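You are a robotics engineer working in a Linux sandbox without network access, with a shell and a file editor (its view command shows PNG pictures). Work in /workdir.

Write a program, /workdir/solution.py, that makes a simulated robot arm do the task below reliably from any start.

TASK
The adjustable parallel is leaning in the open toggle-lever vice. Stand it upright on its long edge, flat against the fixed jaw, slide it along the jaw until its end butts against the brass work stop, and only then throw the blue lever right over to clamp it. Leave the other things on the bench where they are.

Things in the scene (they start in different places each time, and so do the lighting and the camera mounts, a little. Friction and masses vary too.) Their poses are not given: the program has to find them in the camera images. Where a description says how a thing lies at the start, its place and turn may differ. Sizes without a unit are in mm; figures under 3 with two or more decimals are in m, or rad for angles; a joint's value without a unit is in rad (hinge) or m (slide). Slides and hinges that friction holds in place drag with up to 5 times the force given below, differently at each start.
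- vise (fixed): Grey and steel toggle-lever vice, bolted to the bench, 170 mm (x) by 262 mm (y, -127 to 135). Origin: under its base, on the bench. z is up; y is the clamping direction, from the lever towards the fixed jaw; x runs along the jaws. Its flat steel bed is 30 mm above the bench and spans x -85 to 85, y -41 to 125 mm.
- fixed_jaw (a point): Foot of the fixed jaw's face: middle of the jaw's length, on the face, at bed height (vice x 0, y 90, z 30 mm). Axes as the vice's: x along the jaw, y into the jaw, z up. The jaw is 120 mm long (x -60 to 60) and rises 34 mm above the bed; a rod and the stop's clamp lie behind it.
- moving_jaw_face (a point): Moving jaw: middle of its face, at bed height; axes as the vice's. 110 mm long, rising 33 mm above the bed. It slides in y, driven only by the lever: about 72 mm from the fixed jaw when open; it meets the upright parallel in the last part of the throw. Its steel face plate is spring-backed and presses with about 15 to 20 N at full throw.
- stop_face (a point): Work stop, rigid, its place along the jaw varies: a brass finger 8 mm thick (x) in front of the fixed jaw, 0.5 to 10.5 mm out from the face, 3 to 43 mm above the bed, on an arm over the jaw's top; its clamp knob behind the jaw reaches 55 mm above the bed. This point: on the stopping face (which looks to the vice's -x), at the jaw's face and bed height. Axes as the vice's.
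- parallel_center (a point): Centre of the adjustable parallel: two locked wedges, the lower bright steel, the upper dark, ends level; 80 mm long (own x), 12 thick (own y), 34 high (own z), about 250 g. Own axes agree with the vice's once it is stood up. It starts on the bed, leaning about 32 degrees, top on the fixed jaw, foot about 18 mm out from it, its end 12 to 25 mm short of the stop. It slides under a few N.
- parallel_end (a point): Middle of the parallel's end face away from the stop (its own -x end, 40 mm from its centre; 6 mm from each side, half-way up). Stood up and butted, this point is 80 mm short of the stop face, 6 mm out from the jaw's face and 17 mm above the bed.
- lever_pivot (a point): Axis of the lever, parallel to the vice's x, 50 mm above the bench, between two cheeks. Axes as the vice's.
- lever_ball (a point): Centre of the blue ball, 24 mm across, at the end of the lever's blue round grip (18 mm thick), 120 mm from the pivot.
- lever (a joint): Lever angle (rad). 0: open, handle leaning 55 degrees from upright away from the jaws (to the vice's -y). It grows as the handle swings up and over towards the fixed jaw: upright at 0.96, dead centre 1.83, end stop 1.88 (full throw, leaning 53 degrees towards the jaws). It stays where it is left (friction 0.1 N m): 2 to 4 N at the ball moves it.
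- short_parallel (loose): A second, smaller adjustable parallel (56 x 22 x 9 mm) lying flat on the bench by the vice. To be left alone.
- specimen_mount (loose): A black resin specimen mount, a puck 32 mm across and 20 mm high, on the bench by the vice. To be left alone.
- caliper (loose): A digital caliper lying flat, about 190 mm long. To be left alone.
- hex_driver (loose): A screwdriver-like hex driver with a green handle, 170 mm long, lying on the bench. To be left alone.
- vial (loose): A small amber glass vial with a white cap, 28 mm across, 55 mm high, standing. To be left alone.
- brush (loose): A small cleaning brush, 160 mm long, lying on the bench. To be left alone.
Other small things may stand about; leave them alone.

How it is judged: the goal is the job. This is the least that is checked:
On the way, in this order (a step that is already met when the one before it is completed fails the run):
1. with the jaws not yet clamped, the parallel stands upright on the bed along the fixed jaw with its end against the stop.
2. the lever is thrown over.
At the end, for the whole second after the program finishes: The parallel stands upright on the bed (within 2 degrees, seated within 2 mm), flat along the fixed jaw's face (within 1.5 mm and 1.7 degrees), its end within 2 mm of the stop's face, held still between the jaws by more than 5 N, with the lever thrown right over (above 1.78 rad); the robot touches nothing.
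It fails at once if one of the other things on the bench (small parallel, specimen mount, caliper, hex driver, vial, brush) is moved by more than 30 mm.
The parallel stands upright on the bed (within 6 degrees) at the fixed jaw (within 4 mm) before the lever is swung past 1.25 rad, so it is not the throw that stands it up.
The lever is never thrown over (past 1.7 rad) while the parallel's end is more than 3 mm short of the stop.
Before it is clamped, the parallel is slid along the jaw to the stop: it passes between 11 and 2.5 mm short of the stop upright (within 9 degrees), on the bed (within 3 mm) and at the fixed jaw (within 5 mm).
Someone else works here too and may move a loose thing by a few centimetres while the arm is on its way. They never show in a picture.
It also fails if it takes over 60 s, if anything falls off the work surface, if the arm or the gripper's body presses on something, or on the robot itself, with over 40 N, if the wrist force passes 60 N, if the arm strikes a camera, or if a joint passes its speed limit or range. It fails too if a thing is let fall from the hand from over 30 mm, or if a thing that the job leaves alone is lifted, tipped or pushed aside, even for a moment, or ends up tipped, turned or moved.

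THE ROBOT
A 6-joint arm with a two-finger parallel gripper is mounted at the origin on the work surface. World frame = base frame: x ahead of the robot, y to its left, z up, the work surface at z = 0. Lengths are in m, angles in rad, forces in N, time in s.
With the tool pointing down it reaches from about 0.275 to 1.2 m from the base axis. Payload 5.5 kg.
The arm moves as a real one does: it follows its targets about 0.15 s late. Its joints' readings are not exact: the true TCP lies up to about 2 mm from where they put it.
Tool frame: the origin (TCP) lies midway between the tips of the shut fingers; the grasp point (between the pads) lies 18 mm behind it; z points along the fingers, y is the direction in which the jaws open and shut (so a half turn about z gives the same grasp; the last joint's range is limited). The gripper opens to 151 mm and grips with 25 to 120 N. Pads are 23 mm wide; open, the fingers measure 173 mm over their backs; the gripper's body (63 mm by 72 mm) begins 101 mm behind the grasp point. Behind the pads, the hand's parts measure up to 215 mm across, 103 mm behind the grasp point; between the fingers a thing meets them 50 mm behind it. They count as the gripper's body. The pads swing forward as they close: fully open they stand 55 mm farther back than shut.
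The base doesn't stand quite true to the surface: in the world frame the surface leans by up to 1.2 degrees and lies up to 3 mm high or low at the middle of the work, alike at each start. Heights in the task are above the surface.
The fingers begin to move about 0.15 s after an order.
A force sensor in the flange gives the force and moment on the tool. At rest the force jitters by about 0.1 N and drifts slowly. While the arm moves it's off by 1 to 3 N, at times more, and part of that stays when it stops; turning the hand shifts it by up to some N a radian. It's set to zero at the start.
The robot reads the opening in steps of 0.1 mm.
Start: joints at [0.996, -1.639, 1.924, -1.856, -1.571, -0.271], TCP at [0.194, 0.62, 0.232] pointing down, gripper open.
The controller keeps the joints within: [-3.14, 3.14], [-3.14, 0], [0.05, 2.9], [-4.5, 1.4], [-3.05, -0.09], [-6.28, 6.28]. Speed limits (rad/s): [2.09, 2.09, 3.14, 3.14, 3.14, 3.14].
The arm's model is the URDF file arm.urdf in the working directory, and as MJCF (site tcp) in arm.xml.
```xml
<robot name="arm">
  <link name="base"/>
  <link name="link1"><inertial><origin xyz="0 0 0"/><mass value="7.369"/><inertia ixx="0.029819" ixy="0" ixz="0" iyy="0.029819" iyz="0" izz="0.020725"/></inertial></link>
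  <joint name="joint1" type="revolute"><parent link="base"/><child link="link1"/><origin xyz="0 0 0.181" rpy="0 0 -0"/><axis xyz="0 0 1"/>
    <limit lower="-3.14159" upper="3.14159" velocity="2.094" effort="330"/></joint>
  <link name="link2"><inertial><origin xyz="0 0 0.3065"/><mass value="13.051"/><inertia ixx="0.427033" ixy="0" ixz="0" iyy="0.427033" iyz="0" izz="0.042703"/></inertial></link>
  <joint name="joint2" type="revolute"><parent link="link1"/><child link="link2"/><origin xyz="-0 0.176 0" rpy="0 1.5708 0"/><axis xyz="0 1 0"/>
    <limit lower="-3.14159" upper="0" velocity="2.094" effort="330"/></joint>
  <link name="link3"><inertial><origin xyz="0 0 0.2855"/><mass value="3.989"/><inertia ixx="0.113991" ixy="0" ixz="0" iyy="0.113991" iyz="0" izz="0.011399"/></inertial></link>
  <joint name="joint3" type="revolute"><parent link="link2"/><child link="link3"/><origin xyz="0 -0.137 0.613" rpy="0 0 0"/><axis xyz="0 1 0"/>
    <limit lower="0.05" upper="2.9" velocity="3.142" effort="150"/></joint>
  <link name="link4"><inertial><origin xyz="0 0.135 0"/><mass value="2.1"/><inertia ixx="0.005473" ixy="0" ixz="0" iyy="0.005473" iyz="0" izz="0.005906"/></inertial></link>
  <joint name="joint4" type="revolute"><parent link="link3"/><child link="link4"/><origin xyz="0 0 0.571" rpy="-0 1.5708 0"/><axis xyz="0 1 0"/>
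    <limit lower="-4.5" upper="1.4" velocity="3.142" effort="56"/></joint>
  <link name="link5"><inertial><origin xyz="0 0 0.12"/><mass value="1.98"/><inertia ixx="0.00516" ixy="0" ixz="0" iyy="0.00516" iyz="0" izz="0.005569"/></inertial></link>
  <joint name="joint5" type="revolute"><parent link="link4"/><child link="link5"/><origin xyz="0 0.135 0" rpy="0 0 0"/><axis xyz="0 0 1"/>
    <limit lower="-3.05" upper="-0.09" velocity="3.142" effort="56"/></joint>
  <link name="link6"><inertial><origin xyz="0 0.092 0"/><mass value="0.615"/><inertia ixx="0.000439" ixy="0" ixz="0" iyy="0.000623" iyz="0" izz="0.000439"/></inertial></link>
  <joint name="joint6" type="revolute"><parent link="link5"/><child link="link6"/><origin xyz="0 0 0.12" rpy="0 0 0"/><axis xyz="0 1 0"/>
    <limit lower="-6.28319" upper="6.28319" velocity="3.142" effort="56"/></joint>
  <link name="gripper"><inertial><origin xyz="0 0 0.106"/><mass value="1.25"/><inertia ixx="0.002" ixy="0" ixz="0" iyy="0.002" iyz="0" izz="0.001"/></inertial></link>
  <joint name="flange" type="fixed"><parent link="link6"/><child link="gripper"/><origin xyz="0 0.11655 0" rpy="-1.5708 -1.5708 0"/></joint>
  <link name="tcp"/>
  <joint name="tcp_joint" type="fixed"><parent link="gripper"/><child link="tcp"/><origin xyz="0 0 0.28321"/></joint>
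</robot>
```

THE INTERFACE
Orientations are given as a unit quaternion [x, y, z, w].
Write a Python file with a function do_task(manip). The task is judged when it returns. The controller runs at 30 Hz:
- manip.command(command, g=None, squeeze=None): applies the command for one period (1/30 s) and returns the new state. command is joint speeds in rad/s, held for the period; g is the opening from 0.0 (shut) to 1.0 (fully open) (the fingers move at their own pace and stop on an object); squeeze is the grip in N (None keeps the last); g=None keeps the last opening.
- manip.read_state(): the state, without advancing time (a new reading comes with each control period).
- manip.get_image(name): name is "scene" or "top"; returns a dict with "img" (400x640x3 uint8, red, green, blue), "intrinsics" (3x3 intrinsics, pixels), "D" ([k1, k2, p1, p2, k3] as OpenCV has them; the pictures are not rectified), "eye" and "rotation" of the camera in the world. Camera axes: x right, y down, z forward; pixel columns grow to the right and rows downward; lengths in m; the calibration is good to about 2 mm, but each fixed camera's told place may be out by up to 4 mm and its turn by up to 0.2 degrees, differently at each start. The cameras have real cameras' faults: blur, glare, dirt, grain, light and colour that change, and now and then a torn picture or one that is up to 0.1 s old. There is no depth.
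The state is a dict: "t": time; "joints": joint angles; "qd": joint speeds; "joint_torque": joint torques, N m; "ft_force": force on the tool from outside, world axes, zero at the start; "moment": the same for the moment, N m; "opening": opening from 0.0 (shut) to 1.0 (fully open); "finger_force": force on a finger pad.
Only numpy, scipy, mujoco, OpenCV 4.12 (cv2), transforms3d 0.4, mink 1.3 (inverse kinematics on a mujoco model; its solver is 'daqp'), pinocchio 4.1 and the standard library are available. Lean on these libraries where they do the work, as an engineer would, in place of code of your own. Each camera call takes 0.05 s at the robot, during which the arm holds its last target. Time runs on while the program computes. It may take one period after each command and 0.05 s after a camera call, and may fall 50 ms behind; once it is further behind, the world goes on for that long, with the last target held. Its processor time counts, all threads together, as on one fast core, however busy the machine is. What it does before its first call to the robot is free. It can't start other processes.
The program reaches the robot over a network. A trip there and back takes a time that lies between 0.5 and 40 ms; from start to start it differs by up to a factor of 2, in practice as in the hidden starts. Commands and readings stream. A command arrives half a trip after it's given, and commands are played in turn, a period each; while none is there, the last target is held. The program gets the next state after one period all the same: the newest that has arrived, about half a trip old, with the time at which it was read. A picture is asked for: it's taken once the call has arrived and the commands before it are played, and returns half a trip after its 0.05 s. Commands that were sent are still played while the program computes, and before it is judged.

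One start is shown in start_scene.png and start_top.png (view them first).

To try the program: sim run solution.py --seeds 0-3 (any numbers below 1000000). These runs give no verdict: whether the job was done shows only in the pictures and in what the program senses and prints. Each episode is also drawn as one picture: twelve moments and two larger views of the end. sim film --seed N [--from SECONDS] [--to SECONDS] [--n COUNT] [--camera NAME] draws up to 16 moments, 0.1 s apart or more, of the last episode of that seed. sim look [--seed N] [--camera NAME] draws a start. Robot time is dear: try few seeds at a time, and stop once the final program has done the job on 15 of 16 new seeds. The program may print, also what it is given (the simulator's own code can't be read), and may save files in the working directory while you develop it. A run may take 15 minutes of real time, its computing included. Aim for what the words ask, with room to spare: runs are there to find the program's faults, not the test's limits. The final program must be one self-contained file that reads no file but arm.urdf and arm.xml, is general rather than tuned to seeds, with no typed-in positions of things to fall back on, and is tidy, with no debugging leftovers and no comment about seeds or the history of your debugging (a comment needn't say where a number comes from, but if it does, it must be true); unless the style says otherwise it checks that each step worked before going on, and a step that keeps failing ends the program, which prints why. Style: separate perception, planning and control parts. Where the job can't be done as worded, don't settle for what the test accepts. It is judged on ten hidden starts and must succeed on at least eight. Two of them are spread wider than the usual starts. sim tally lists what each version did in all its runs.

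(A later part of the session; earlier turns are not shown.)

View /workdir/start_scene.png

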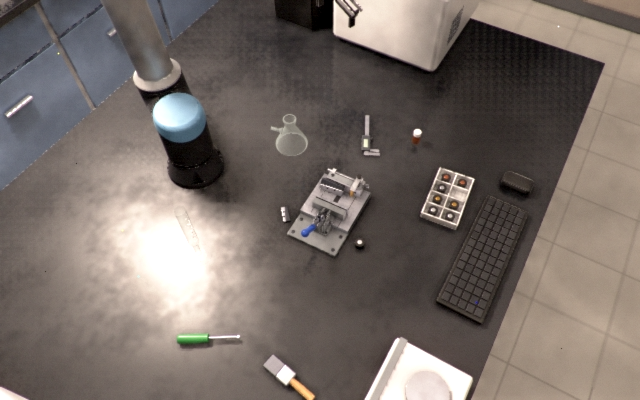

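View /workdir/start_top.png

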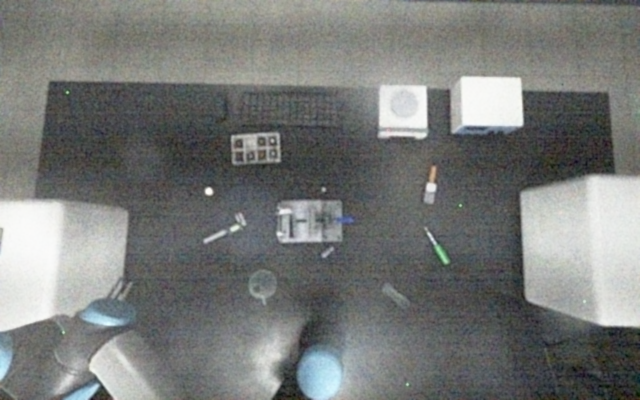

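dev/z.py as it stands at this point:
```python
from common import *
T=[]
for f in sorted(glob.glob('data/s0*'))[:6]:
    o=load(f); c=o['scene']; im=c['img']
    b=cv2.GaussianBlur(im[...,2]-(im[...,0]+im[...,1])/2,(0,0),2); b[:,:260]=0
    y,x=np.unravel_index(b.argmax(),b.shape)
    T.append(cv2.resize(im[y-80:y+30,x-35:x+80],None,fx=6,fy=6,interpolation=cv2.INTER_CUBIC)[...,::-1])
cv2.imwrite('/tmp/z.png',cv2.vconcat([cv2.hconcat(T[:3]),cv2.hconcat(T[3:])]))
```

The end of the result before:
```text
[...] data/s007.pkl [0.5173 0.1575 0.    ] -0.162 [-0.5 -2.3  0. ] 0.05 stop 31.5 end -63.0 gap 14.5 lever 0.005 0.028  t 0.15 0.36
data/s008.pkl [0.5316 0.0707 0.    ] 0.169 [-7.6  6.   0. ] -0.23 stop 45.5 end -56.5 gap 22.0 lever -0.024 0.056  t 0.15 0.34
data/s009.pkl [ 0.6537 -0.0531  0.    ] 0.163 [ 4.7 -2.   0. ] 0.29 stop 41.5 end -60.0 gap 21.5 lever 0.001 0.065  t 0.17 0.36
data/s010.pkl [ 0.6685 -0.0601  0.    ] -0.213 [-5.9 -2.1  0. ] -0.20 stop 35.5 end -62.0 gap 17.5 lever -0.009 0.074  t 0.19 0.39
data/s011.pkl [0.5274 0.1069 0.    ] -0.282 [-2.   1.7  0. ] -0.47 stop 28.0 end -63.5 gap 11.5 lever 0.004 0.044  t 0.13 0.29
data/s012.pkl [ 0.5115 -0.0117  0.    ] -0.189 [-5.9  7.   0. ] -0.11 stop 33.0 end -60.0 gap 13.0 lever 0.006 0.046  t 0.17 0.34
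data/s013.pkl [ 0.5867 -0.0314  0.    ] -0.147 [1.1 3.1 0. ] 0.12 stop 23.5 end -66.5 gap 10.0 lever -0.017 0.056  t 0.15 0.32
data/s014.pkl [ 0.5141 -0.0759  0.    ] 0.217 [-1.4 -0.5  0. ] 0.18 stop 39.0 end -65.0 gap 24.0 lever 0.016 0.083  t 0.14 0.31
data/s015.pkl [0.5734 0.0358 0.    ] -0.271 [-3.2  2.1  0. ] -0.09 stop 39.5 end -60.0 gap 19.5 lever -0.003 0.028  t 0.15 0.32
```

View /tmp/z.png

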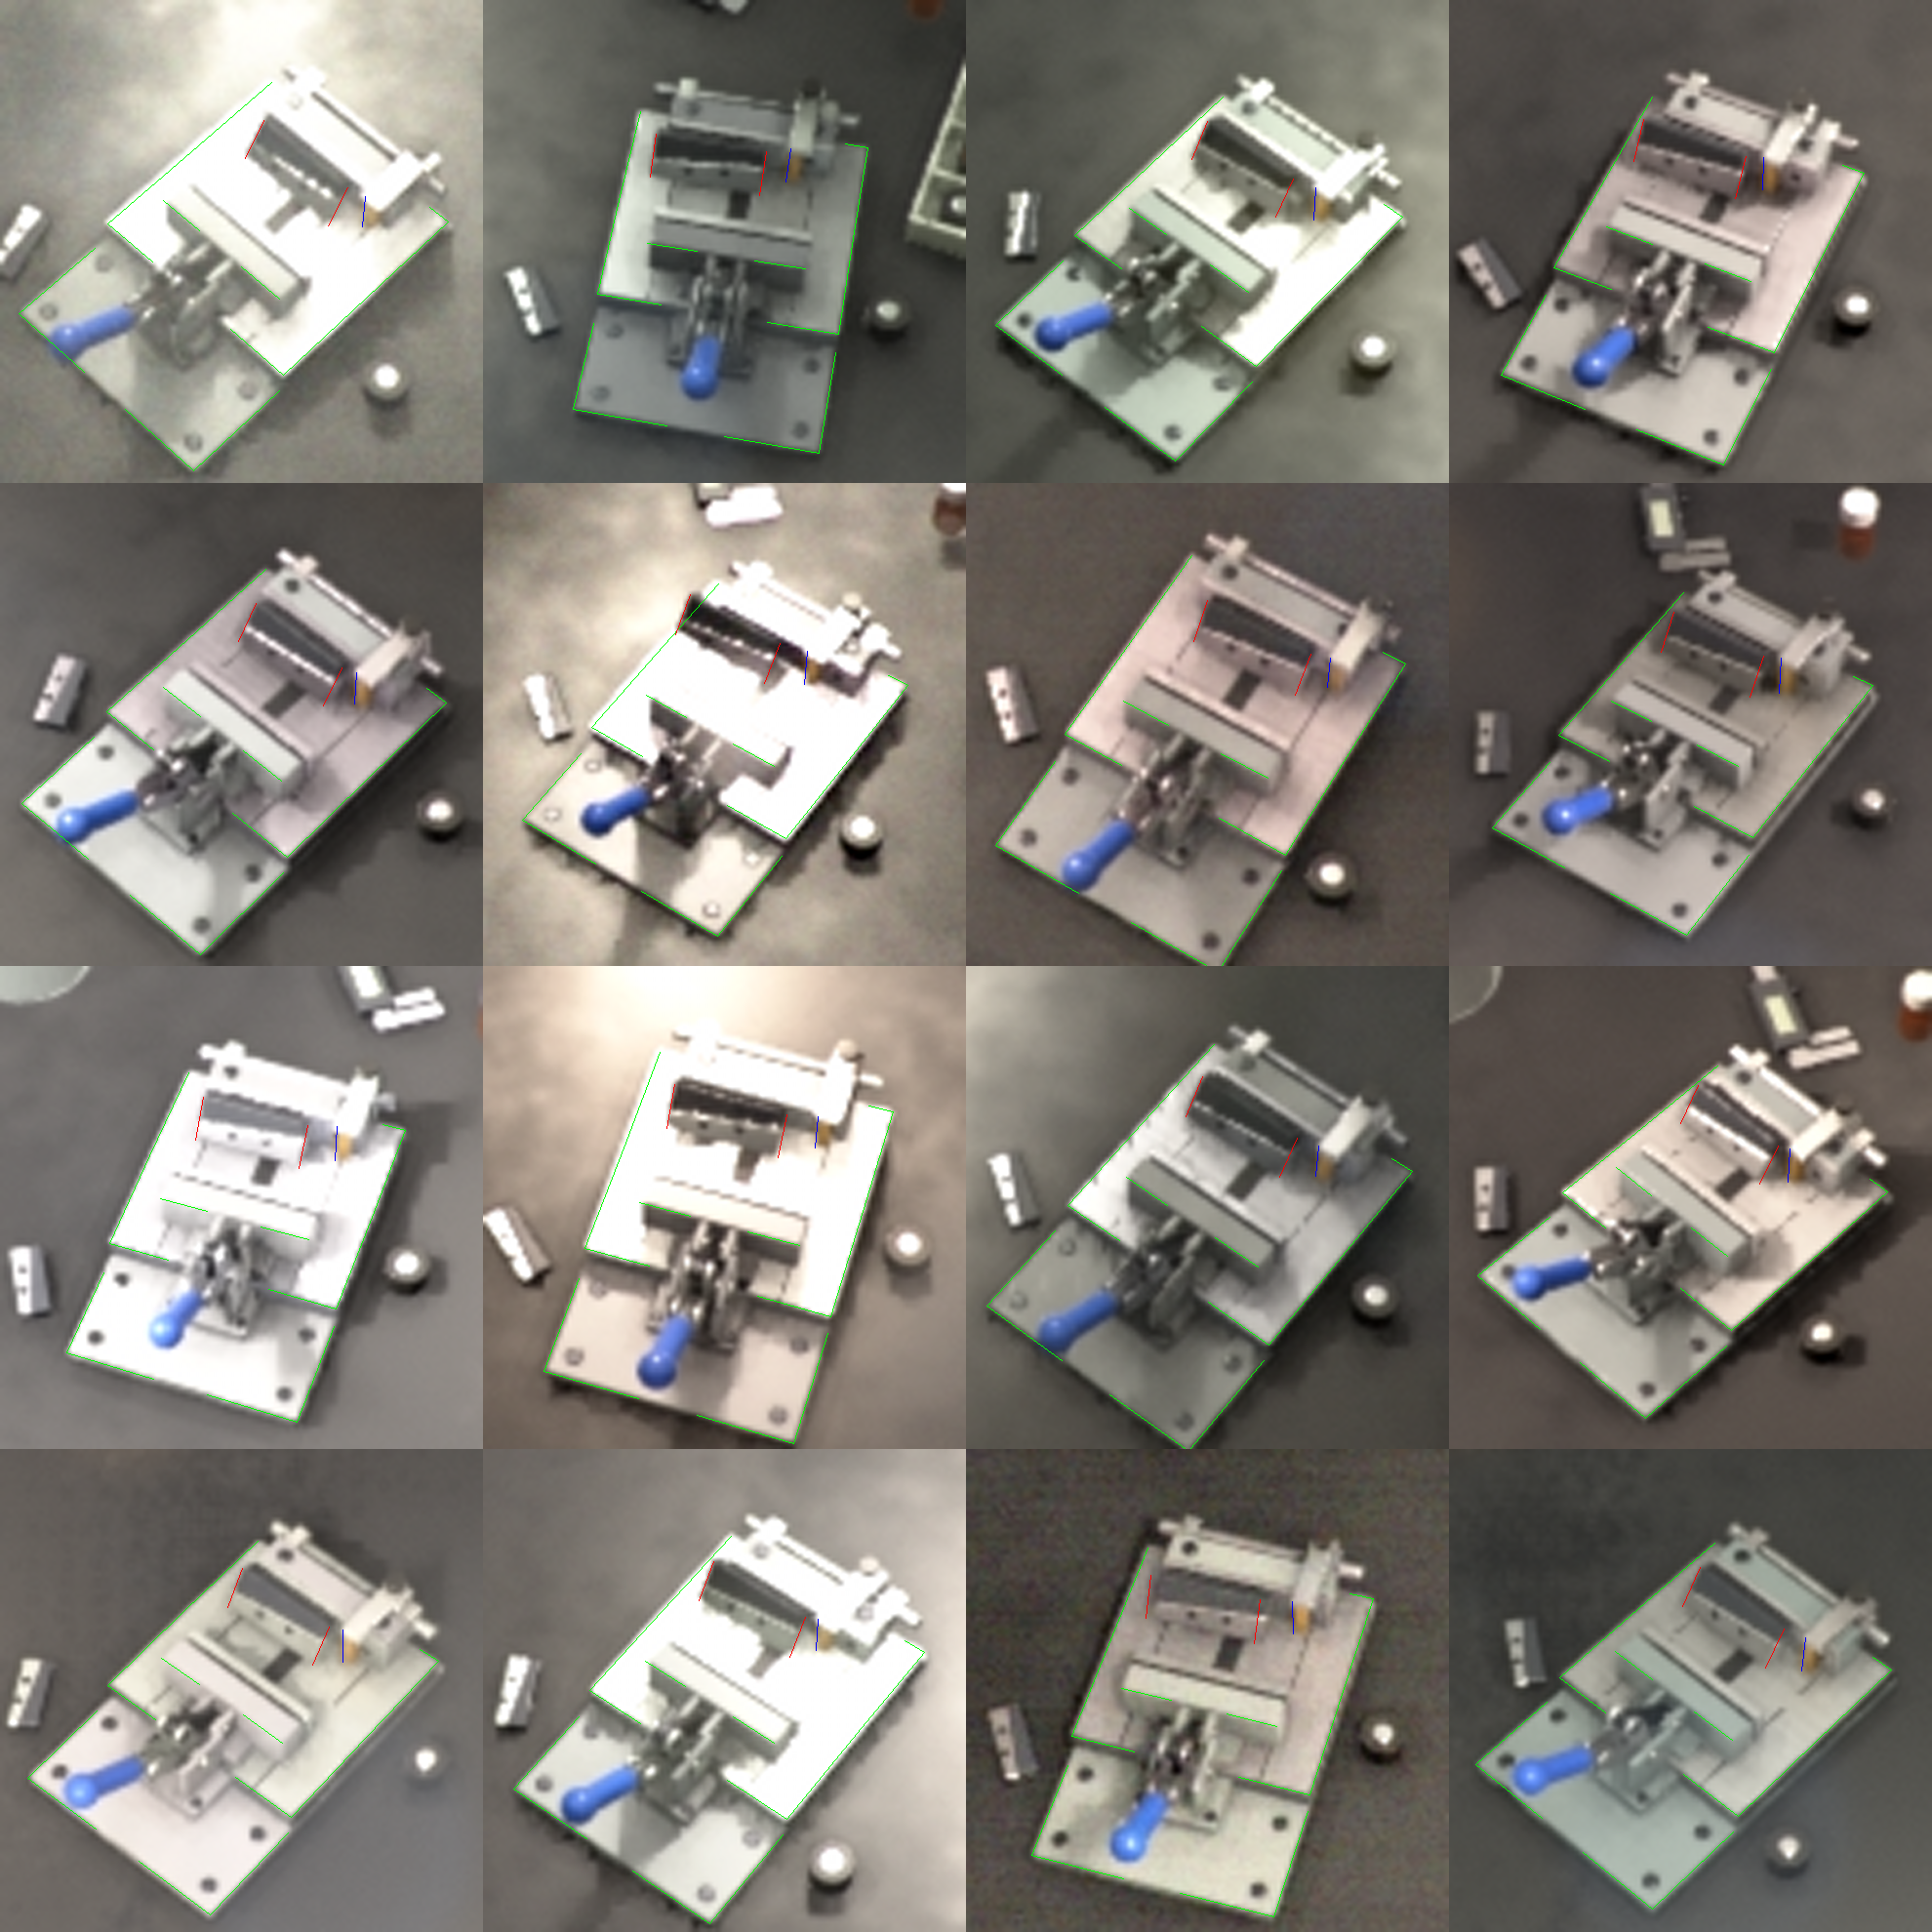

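```bash
cd /workdir; cat > dev/p3_arm.py <<'E'
# ======================================================================================
# Control
# ======================================================================================

PERIOD = 1 / 30
JOINT_RANGE = np.array([[-3.14, 3.14], [-3.14, 0], [0.05, 2.9], [-4.5, 1.4], [-3.05, -0.09], [-6.28, 6.28]])
JOINT_SPEED = 0.7 * np.array([2.09, 2.09, 3.14, 3.14, 3.14, 3.14])


class Kinematics:
    def __init__(self):
        self.model = mujoco.MjModel.from_xml_path("arm.xml")
        self.data = mujoco.MjData(self.model)
        self.site = self.model.site("tcp").id

    def forward(self, q):
        self.data.qpos[:] = q
        mujoco.mj_kinematics(self.model, self.data)
        return self.data.site_xpos[self.site].copy(), self.data.site_xmat[self.site].reshape(3, 3).copy()

    def inverse(self, q, position, axes):
        """Newton steps from nearby joint angles."""
        jacobian = np.zeros((6, 6))
        for _ in range(3):
            now, now_axes = self.forward(q)
            mujoco.mj_comPos(self.model, self.data)
            mujoco.mj_jacSite(self.model, self.data, jacobian[:3], jacobian[3:], self.site)
            turn = Rotation.from_matrix(axes @ now_axes.T).as_rotvec()
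            q = q + np.linalg.solve(jacobian, np.concatenate([position - now, turn]))
        return q


class Arm:
    """Moves the shut fingertips and feels for contact. Positions and forces are in self.frame."""

    def __init__(self, manip, kinematics, frame):
        self.manip, self.kinematics, self.frame = manip, kinematics, frame
        self.state = manip.read_state()
        self.q = np.array(self.state["joints"], float)
        self.bias = np.zeros(3)

    @property
    def target(self):
        position, axes = self.kinematics.forward(self.q)
        return self.frame.from_world(position), self.frame.axes.T @ axes

    @property
    def tip(self):
        return self.frame.from_world(self.kinematics.forward(self.state["joints"])[0])

    @property
    def force(self):
        return (self.state["ft_force"] - self.bias) @ self.frame.axes

    def step(self, position, axes):
        goal = self.kinematics.inverse(self.q, self.frame.to_world(position), self.frame.axes @ axes)
        if np.any(goal < JOINT_RANGE[:, 0]) or np.any(goal > JOINT_RANGE[:, 1]):
            raise StepFailed("the move is out of the arm's range")
        speed = (goal - self.q) / PERIOD
        speed /= max(1.0, np.max(np.abs(speed) / JOINT_SPEED))
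        self.q = self.q + speed * PERIOD
        self.state = self.manip.command(speed, g=0.0, squeeze=40)

    def wait(self, seconds):
        forces = []
        for _ in range(round(seconds / PERIOD)):
            self.state = self.manip.command(np.zeros(6))
            forces.append(self.state["ft_force"])
        return forces

    def tare(self):
        self.bias = np.mean(self.wait(0.4)[-4:], axis=0)

    def move(self, position, axes=None, speed=0.15):
        start, start_axes = self.target
        turn = np.zeros(3) if axes is None else Rotation.from_matrix(axes @ start_axes.T).as_rotvec()
        distance = np.linalg.norm(position - start)
        seconds = max(1.5 * distance / speed, 1.5 * np.linalg.norm(turn) / 1.2, np.sqrt(6 * distance / 1.0), PERIOD)
        for s in np.linspace(0, 1, int(np.ceil(seconds / PERIOD)) + 1)[1:]:
            s = s * s * (3 - 2 * s)
            self.step(start + s * (position - start), Rotation.from_rotvec(s * turn).as_matrix() @ start_axes)

    def probe(self, direction, distance, speed, threshold):
        start, axes = self.target
        travel = 0
        while travel < distance:
            travel += speed * PERIOD
            self.step(start + travel * direction, axes)
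            if -self.force @ direction > threshold or np.linalg.norm(self.force) > 20:
                hit = self.tip
                self.step(start + ((hit - start) @ direction) * direction, axes)
                return hit
        return None


E
cat > dev/exp1.py <<'E'
def do_task(manip):
    kin=Kinematics()
    s,t=View.capture(manip,'scene'),View.capture(manip,'top')
    a,b=locate_vice(s,t); vice=Frame((a.origin+b.origin)/2,(a.yaw+b.yaw)/2)
    sx=locate_stop(s,a); e=locate_part_end(s,a,sx,PART_LEAN); print(vice,sx,e)
    arm=Arm(manip,kin,vice); manip.arm=arm
    opts=[np.column_stack([k*Y,k*X,-Z]) for k in (1,-1)]
    down=max(opts,key=lambda R:np.trace(R.T@arm.target[1])); print(down, arm.target)
    cx=e+.04
    def P(n,h): print(n,arm.state['t'],None if h is None else (h*1e3).round(1)); return h
    arm.move(np.array([cx,.039,.2]),down,.4)
    arm.move(np.array([cx,.039,.078])); arm.tare(); manip.snap()
    h=P('bed',arm.probe(-Z,.06,.015,5)); arm.wait(.5); bed=h[2]
    arm.move(np.array([cx,.039,bed+.004])); arm.tare()
    h=P('mov',arm.probe(-Y,.02,.01,4)); arm.wait(.5)
    arm.move(np.array([cx,.039,bed+.004])); arm.tare(); manip.snap()
    h=P('face',arm.probe(Y,.04,.012,10)); arm.wait(.5); fy=h[1]
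    arm.move(np.array([cx,fy-.005,bed+.004]));
    arm.move(np.array([cx,fy-.005,bed+.026])); arm.tare(); manip.snap()
    h=P('face hi',arm.probe(Y,.02,.008,10)); arm.wait(.5)
    arm.move(np.array([cx,fy-.008,bed+.026]))
    arm.move(np.array([cx,fy-.008,.15])); arm.wait(.5); manip.snap()
E
cat > dev/wrap.py <<'E'

_do=do_task
class _M:
    def __init__(s,m): s.m=m; s.log=[]; s.shots=[]; s.arm=None
    def command(s,*a,**k):
        st=s.m.command(*a,**k)
        import sys
        A=sys._getframe(1).f_locals.get('self')
        if A is not None: s.log.append(np.r_[st['t'],A.target[0]*1e3,A.frame.from_world(A.kinematics.forward(st['joints'])[0])*1e3,(st['ft_force']-A.bias)@A.frame.axes,st['opening'],st['moment']@A.frame.axes])
        return st
    def read_state(s): return s.m.read_state()
    def get_image(s,n):
        d=s.m.get_image(n); s.shots.append((n,s.m.read_state()['t'],d)); return d
    def snap(s): s.get_image('scene')
def do_task(manip):
    import pickle
    m=_M(manip)
    try: _do(m)
    finally:
        fn='data/log_%d.pk'%int(m.shots[0][2]['eye'][0]*1e6); pickle.dump((np.array(m.log),m.shots),open(fn,'wb')); print(fn)
E
cat > dev/plot.py <<'E'
import pickle,sys,cv2,numpy as np
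L,S=pickle.load(open(sys.argv[1],'rb'))
if len(sys.argv)>2: L=L[(L[:,0]>float(sys.argv[2]))&(L[:,0]<float(sys.argv[3]))]
W,H=1800,450; out=[]
t0,t1=L[0,0],L[-1,0]
for cols,lo,hi,st in [((4,5,6),-180,200,20),((7,8,9),-30,30,5)]:
    im=np.full((H,W,3),255,np.uint8); fx=lambda t:(t-t0)/(t1-t0)*(W-1); fy=lambda v:(hi-v)/(hi-lo)*(H-1)
    for v in range(lo,hi,st): cv2.line(im,(0,int(fy(v))),(W,int(fy(v))),(225,)*3); cv2.putText(im,str(v),(0,int(fy(v))),0,.4,0)
    for t in range(int(t0),int(t1)+1): cv2.line(im,(int(fx(t)),0),(int(fx(t)),H),(225,)*3); cv2.putText(im,str(t),(int(fx(t)),H-3),0,.4,0)
    for c,col in zip(cols,[(0,0,255),(0,160,0),(255,0,0)]): cv2.polylines(im,[np.c_[fx(L[:,0]),fy(L[:,c])].astype(np.int32)],False,col)
    out.append(im)
cv2.imwrite('/tmp/p.png',cv2.vconcat(out))
E
cat dev/p1_head.py dev/p2_see.py dev/p3_arm.py dev/exp1.py dev/wrap.py > dev/run.py; time sim run dev/run.py --seeds 3; python dev/plot.py data/log_967516.pk; ls pics
```

View /tmp/p.png

```text
seed 3: ran (20.07 s, 0.06 s of it while the program computed)
  peaks (forces smoothed over 0.04 s; joint_speed as a share of its limit): {'wrist_N': 40.76, 'joint_speed': 0.39}
  printed:
    Frame(origin=array([0.57520594, 0.02183175, 0.        ]), yaw=np.float64(0.049858858988970425)) 0.024 -0.06999999999999995
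    [[ 0.  1. -0.]
     [ 1.  0. -0.]
     [ 0.  0. -1.]] (array([-0.35044761,  0.61664742,  0.23201233]), array([[ 3.46331138e-01,  9.38112330e-01,  7.43768312e-06],
           [ 9.38112330e-01, -3.46331138e-01, -5.09504534e-06],
           [-2.20382359e-06,  8.74195509e-06, -1.00000000e+00]]))
    bed 8.2833 [-30.   39.   27.7]
    mov 10.3167 [-30.   31.5  31.7]
    face 14.1 [-30.   67.4  31.8]
    face hi 16.5167 [-30.   67.5  53.8]
    data/log_967516.pk
seed 3 drawn, picture: /workdir/pics/film_17_3.png
1 run
film_17_3.png
look_1.png

real	1m8.410s
user	0m0.056s
sys	0m0.021s
```

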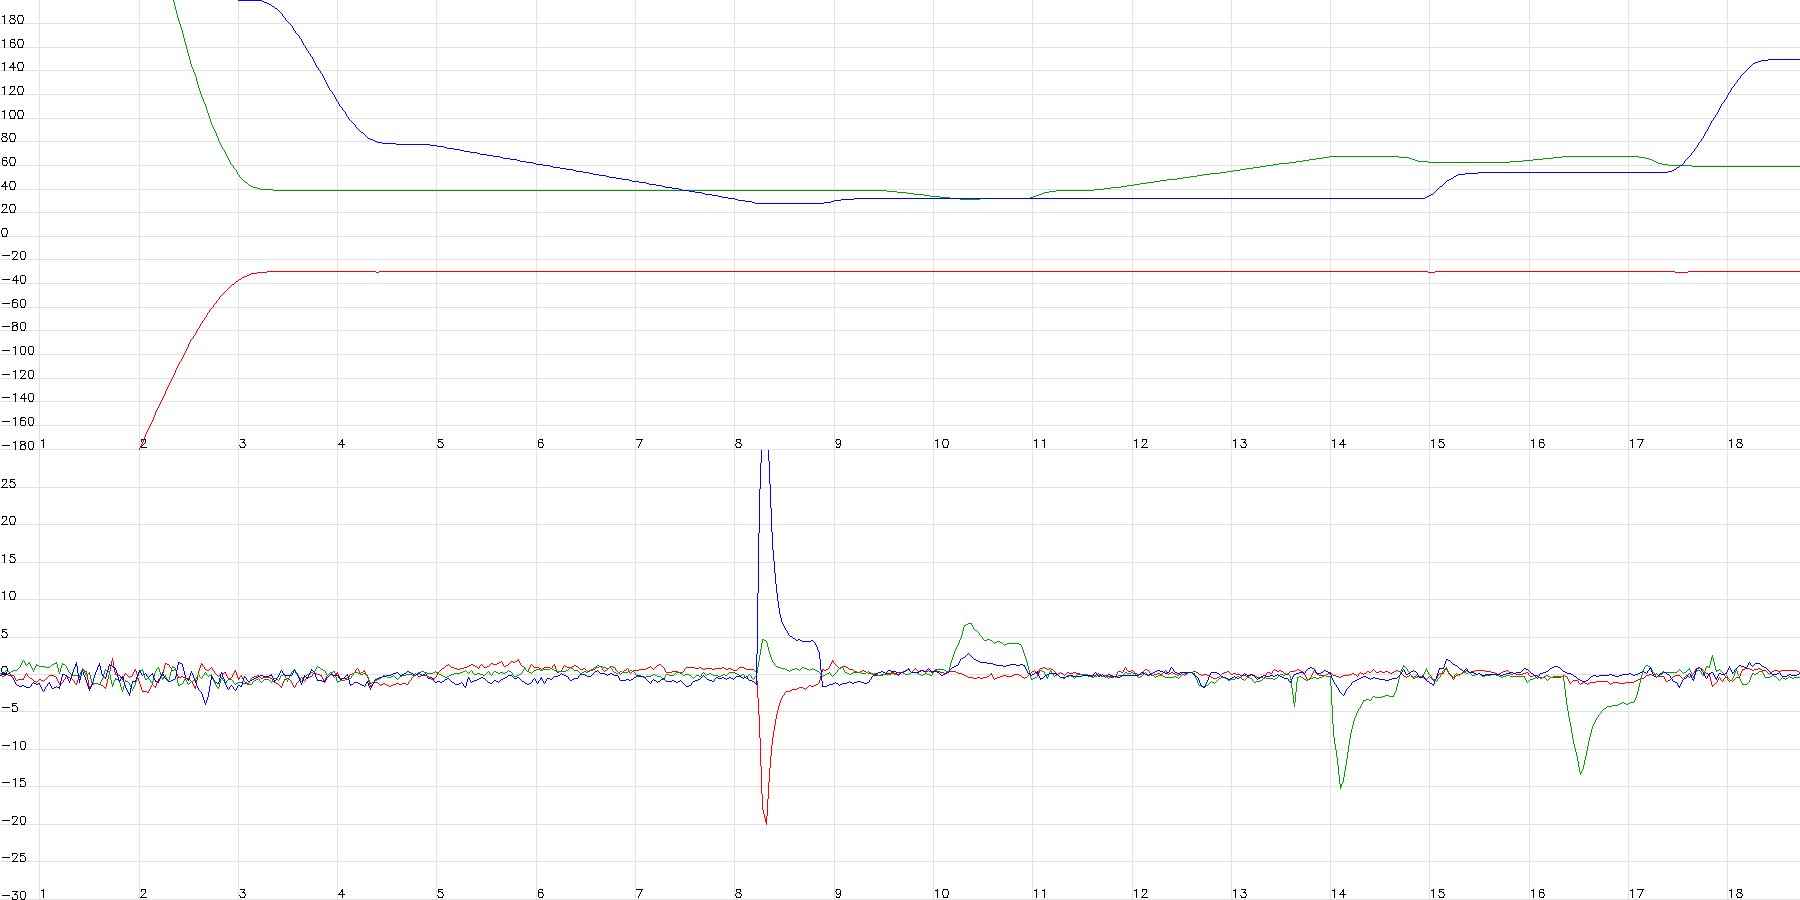

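View /workdir/pics/film_17_3.png

```bash
cd /workdir; cat > dev/shots.py <<'E'
import pickle,sys,cv2,numpy as np
L,S=pickle.load(open(sys.argv[1],'rb'))
S=[s for s in S if s[0]=='scene']; K=[S[i] for i in range(len(S)) if i==0 or S[i][1]-S[i-1][1]>.3]
cx,cy=int(sys.argv[2]),int(sys.argv[3])
T=[cv2.putText(cv2.resize(d['img'][cy-100:cy+60,cx-80:cx+80],None,fx=4,fy=4,interpolation=cv2.INTER_CUBIC)[...,::-1].copy(),'%.1f'%t,(5,20),0,.7,(0,255,255)) for n,t,d in K]
while len(T)%3: T.append(T[0]*0)
cv2.imwrite('/tmp/z.png',cv2.vconcat([cv2.hconcat(T[i:i+3]) for i in range(0,len(T),3)]))
E
python dev/shots.py data/log_967516.pk 345 205; python -c "
import pickle,numpy as np
np.set_printoptions(precision=2,suppress=True,linewidth=200)
L,S=pickle.load(open('data/log_967516.pk','rb'))
for a,b in [(8.1,8.5),(10.1,10.4),(13.5,14.3)]: print(L[(L[:,0]>a)&(L[:,0]<b),:11])"
```

View /tmp/z.png

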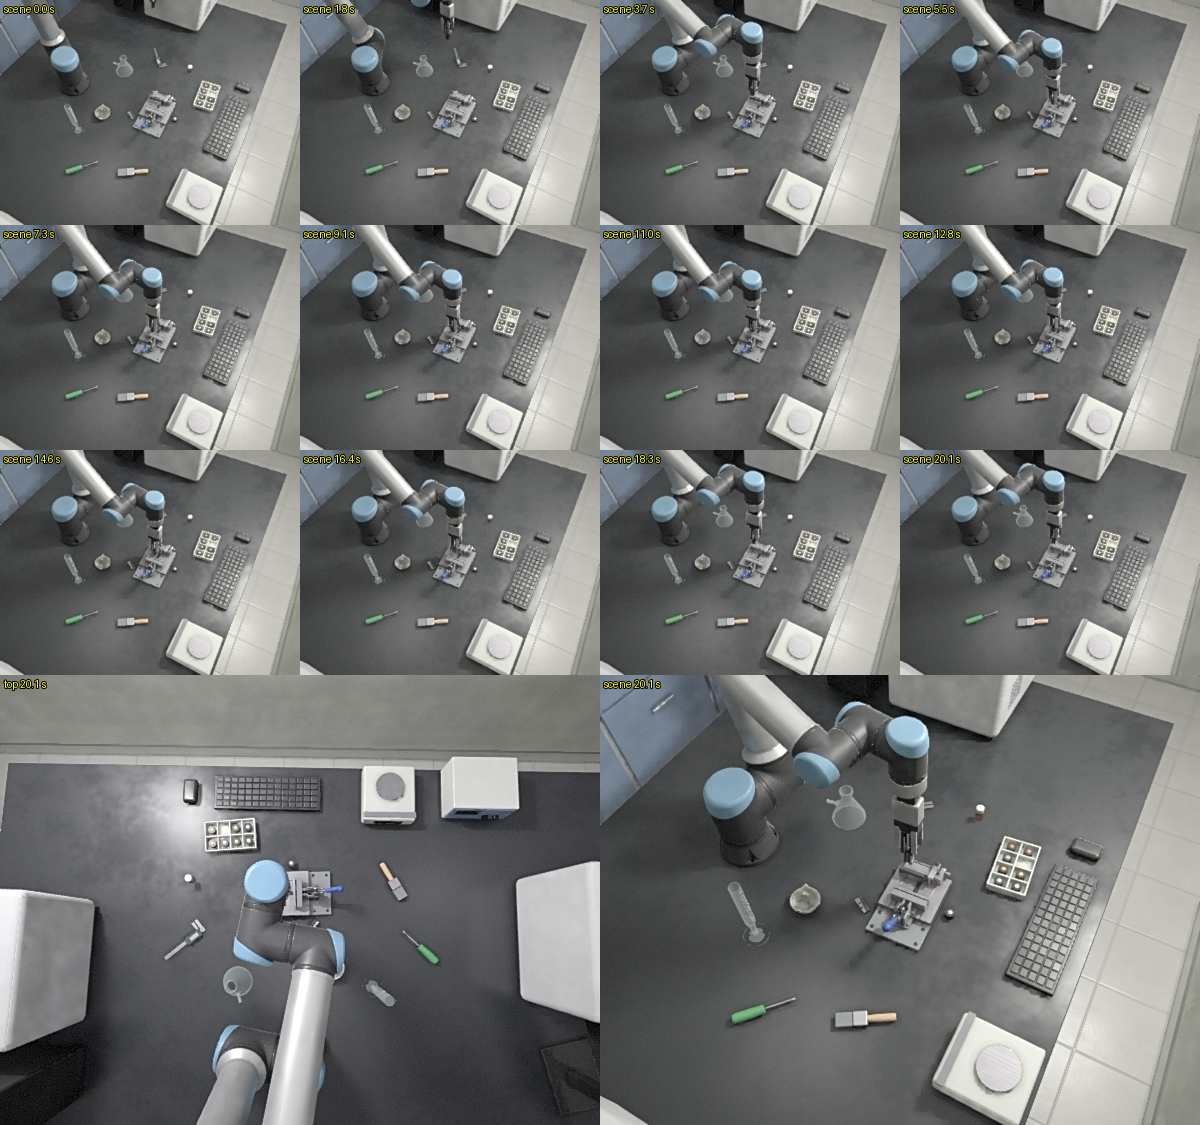

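```text
[[  8.12 -30.    39.    27.5  -30.    39.    29.66   0.68  -0.51  -0.3    0.  ]
 [  8.15 -30.    39.    27.   -30.    39.01  29.16   0.63  -0.06  -0.81   0.  ]
 [  8.18 -30.    39.    26.5  -30.    39.    28.67   0.67  -0.73  -0.95  -0.  ]
 [  8.22 -30.    39.    26.   -30.    39.    28.16   0.33  -0.15  -1.31  -0.  ]
 [  8.25 -30.    39.    25.5  -29.96  38.99  27.72  -6.52   2.08  22.96   0.  ]
 [  8.28 -30.    39.    27.72 -29.71  38.93  27.63 -17.81   4.68  39.58   0.  ]
 [  8.32 -30.    39.    27.72 -29.62  38.92  27.68 -20.     4.38  40.89   0.  ]
 [  8.35 -30.    39.    27.72 -29.68  38.95  27.76 -13.3    2.97  27.1    0.  ]
 [  8.38 -30.    39.    27.72 -29.74  38.97  27.83  -8.7    1.73  17.41   0.  ]
 [  8.42 -30.    39.    27.72 -29.77  38.98  27.86  -5.59   1.1   11.38   0.  ]
 [  8.45 -30.    39.    27.72 -29.79  38.98  27.88  -3.95   0.91   8.42   0.  ]
 [  8.48 -30.    39.    27.72 -29.82  38.98  27.89  -2.88   0.77   6.77   0.  ]]
[[ 10.12 -30.    31.33  31.72 -30.01  32.78  31.71   0.18   0.53   0.08   0.  ]
 [ 10.15 -30.    31.    31.72 -30.    32.45  31.72   0.4    0.23   0.32   0.  ]
 [ 10.18 -30.    30.67  31.72 -30.    32.15  31.71   0.47   1.78   0.74   0.  ]
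 [ 10.22 -30.    30.33  31.72 -30.    31.9   31.7    0.37   2.9    1.1   -0.  ]
 [ 10.25 -30.    30.    31.72 -30.    31.68  31.7    0.19   4.     1.32  -0.  ]
 [ 10.28 -30.    29.67  31.72 -30.    31.45  31.7    0.11   5.09   2.2   -0.  ]
 [ 10.32 -30.    31.45  31.72 -30.    31.23  31.69  -0.11   6.53   2.28  -0.  ]
 [ 10.35 -30.    31.45  31.72 -29.99  31.14  31.69  -0.35   6.78   2.76  -0.  ]
 [ 10.38 -30.    31.45  31.72 -30.    31.32  31.69  -0.4    6.83   2.47  -0.  ]]
[[ 13.53 -30.    63.4   31.72 -30.03  61.64  31.7    0.13  -0.19  -0.59  -0.  ]
 [ 13.57 -30.    63.8   31.72 -30.02  62.04  31.7   -0.04   0.09  -0.59  -0.  ]
 [ 13.6  -30.    64.2   31.72 -30.03  62.45  31.69   0.39  -0.23  -1.01  -0.  ]
 [ 13.63 -30.    64.6   31.72 -30.02  62.84  31.7    0.37  -4.32   0.02  -0.  ]
 [ 13.67 -30.    65.    31.72 -30.    63.23  31.72   0.64  -0.34   0.09   0.  ]
 [ 13.7  -30.    65.4   31.72 -30.01  63.63  31.71   0.5   -0.2    0.26   0.  ]
 [ 13.73 -30.    65.8   31.72 -30.01  64.03  31.71   0.13  -0.7    0.1    0.  ]
 [ 13.77 -30.    66.2   31.72 -30.    64.43  31.72  -0.62  -0.84   0.67   0.  ]
 [ 13.8  -30.    66.6   31.72 -30.    64.83  31.72  -0.49  -0.5    0.87   0.  ]
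 [ 13.83 -30.    67.    31.72 -30.    65.23  31.72   0.52  -0.36   0.72   0.  ]
 [ 13.87 -30.    67.4   31.72 -30.    65.63  31.72   0.05  -0.53   0.16   0.  ]
 [ 13.9  -30.    67.8   31.72 -30.    66.03  31.72  -0.16  -0.35   0.15   0.  ]
 [ 13.93 -30.    68.2   31.72 -30.    66.43  31.72  -0.08  -0.17   0.51   0.  ]
 [ 13.97 -30.    68.6   31.72 -30.01  66.83  31.71   0.06  -0.3    0.37   0.  ]
 [ 14.   -30.    69.    31.72 -30.    67.22  31.72   0.31  -0.31   0.07  -0.  ]
 [ 14.03 -30.    69.4   31.72 -29.99  67.36  31.74  -0.13  -7.87  -0.93  -0.  ]
 [ 14.07 -30.    69.8   31.72 -29.99  67.44  31.75  -0.26 -11.49  -1.72  -0.  ]
 [ 14.1  -30.    67.44  31.72 -29.99  67.52  31.77  -0.36 -15.25  -2.39  -0.  ]
 [ 14.13 -30.    67.44  31.72 -29.99  67.47  31.77  -0.08 -14.11  -2.82  -0.  ]
 [ 14.17 -30.    67.44  31.72 -29.99  67.33  31.76  -0.11 -10.84  -1.86  -0.  ]
 [ 14.2  -30.    67.44  31.72 -29.98  67.27  31.75  -0.04  -8.22  -1.48  -0.  ]
 [ 14.23 -30.    67.44  31.72 -29.98  67.23  31.75   0.19  -6.42  -0.95  -0.  ]
 [ 14.27 -30.    67.44  31.72 -29.98  67.21  31.74  -0.22  -4.95  -0.67  -0.  ]]
```

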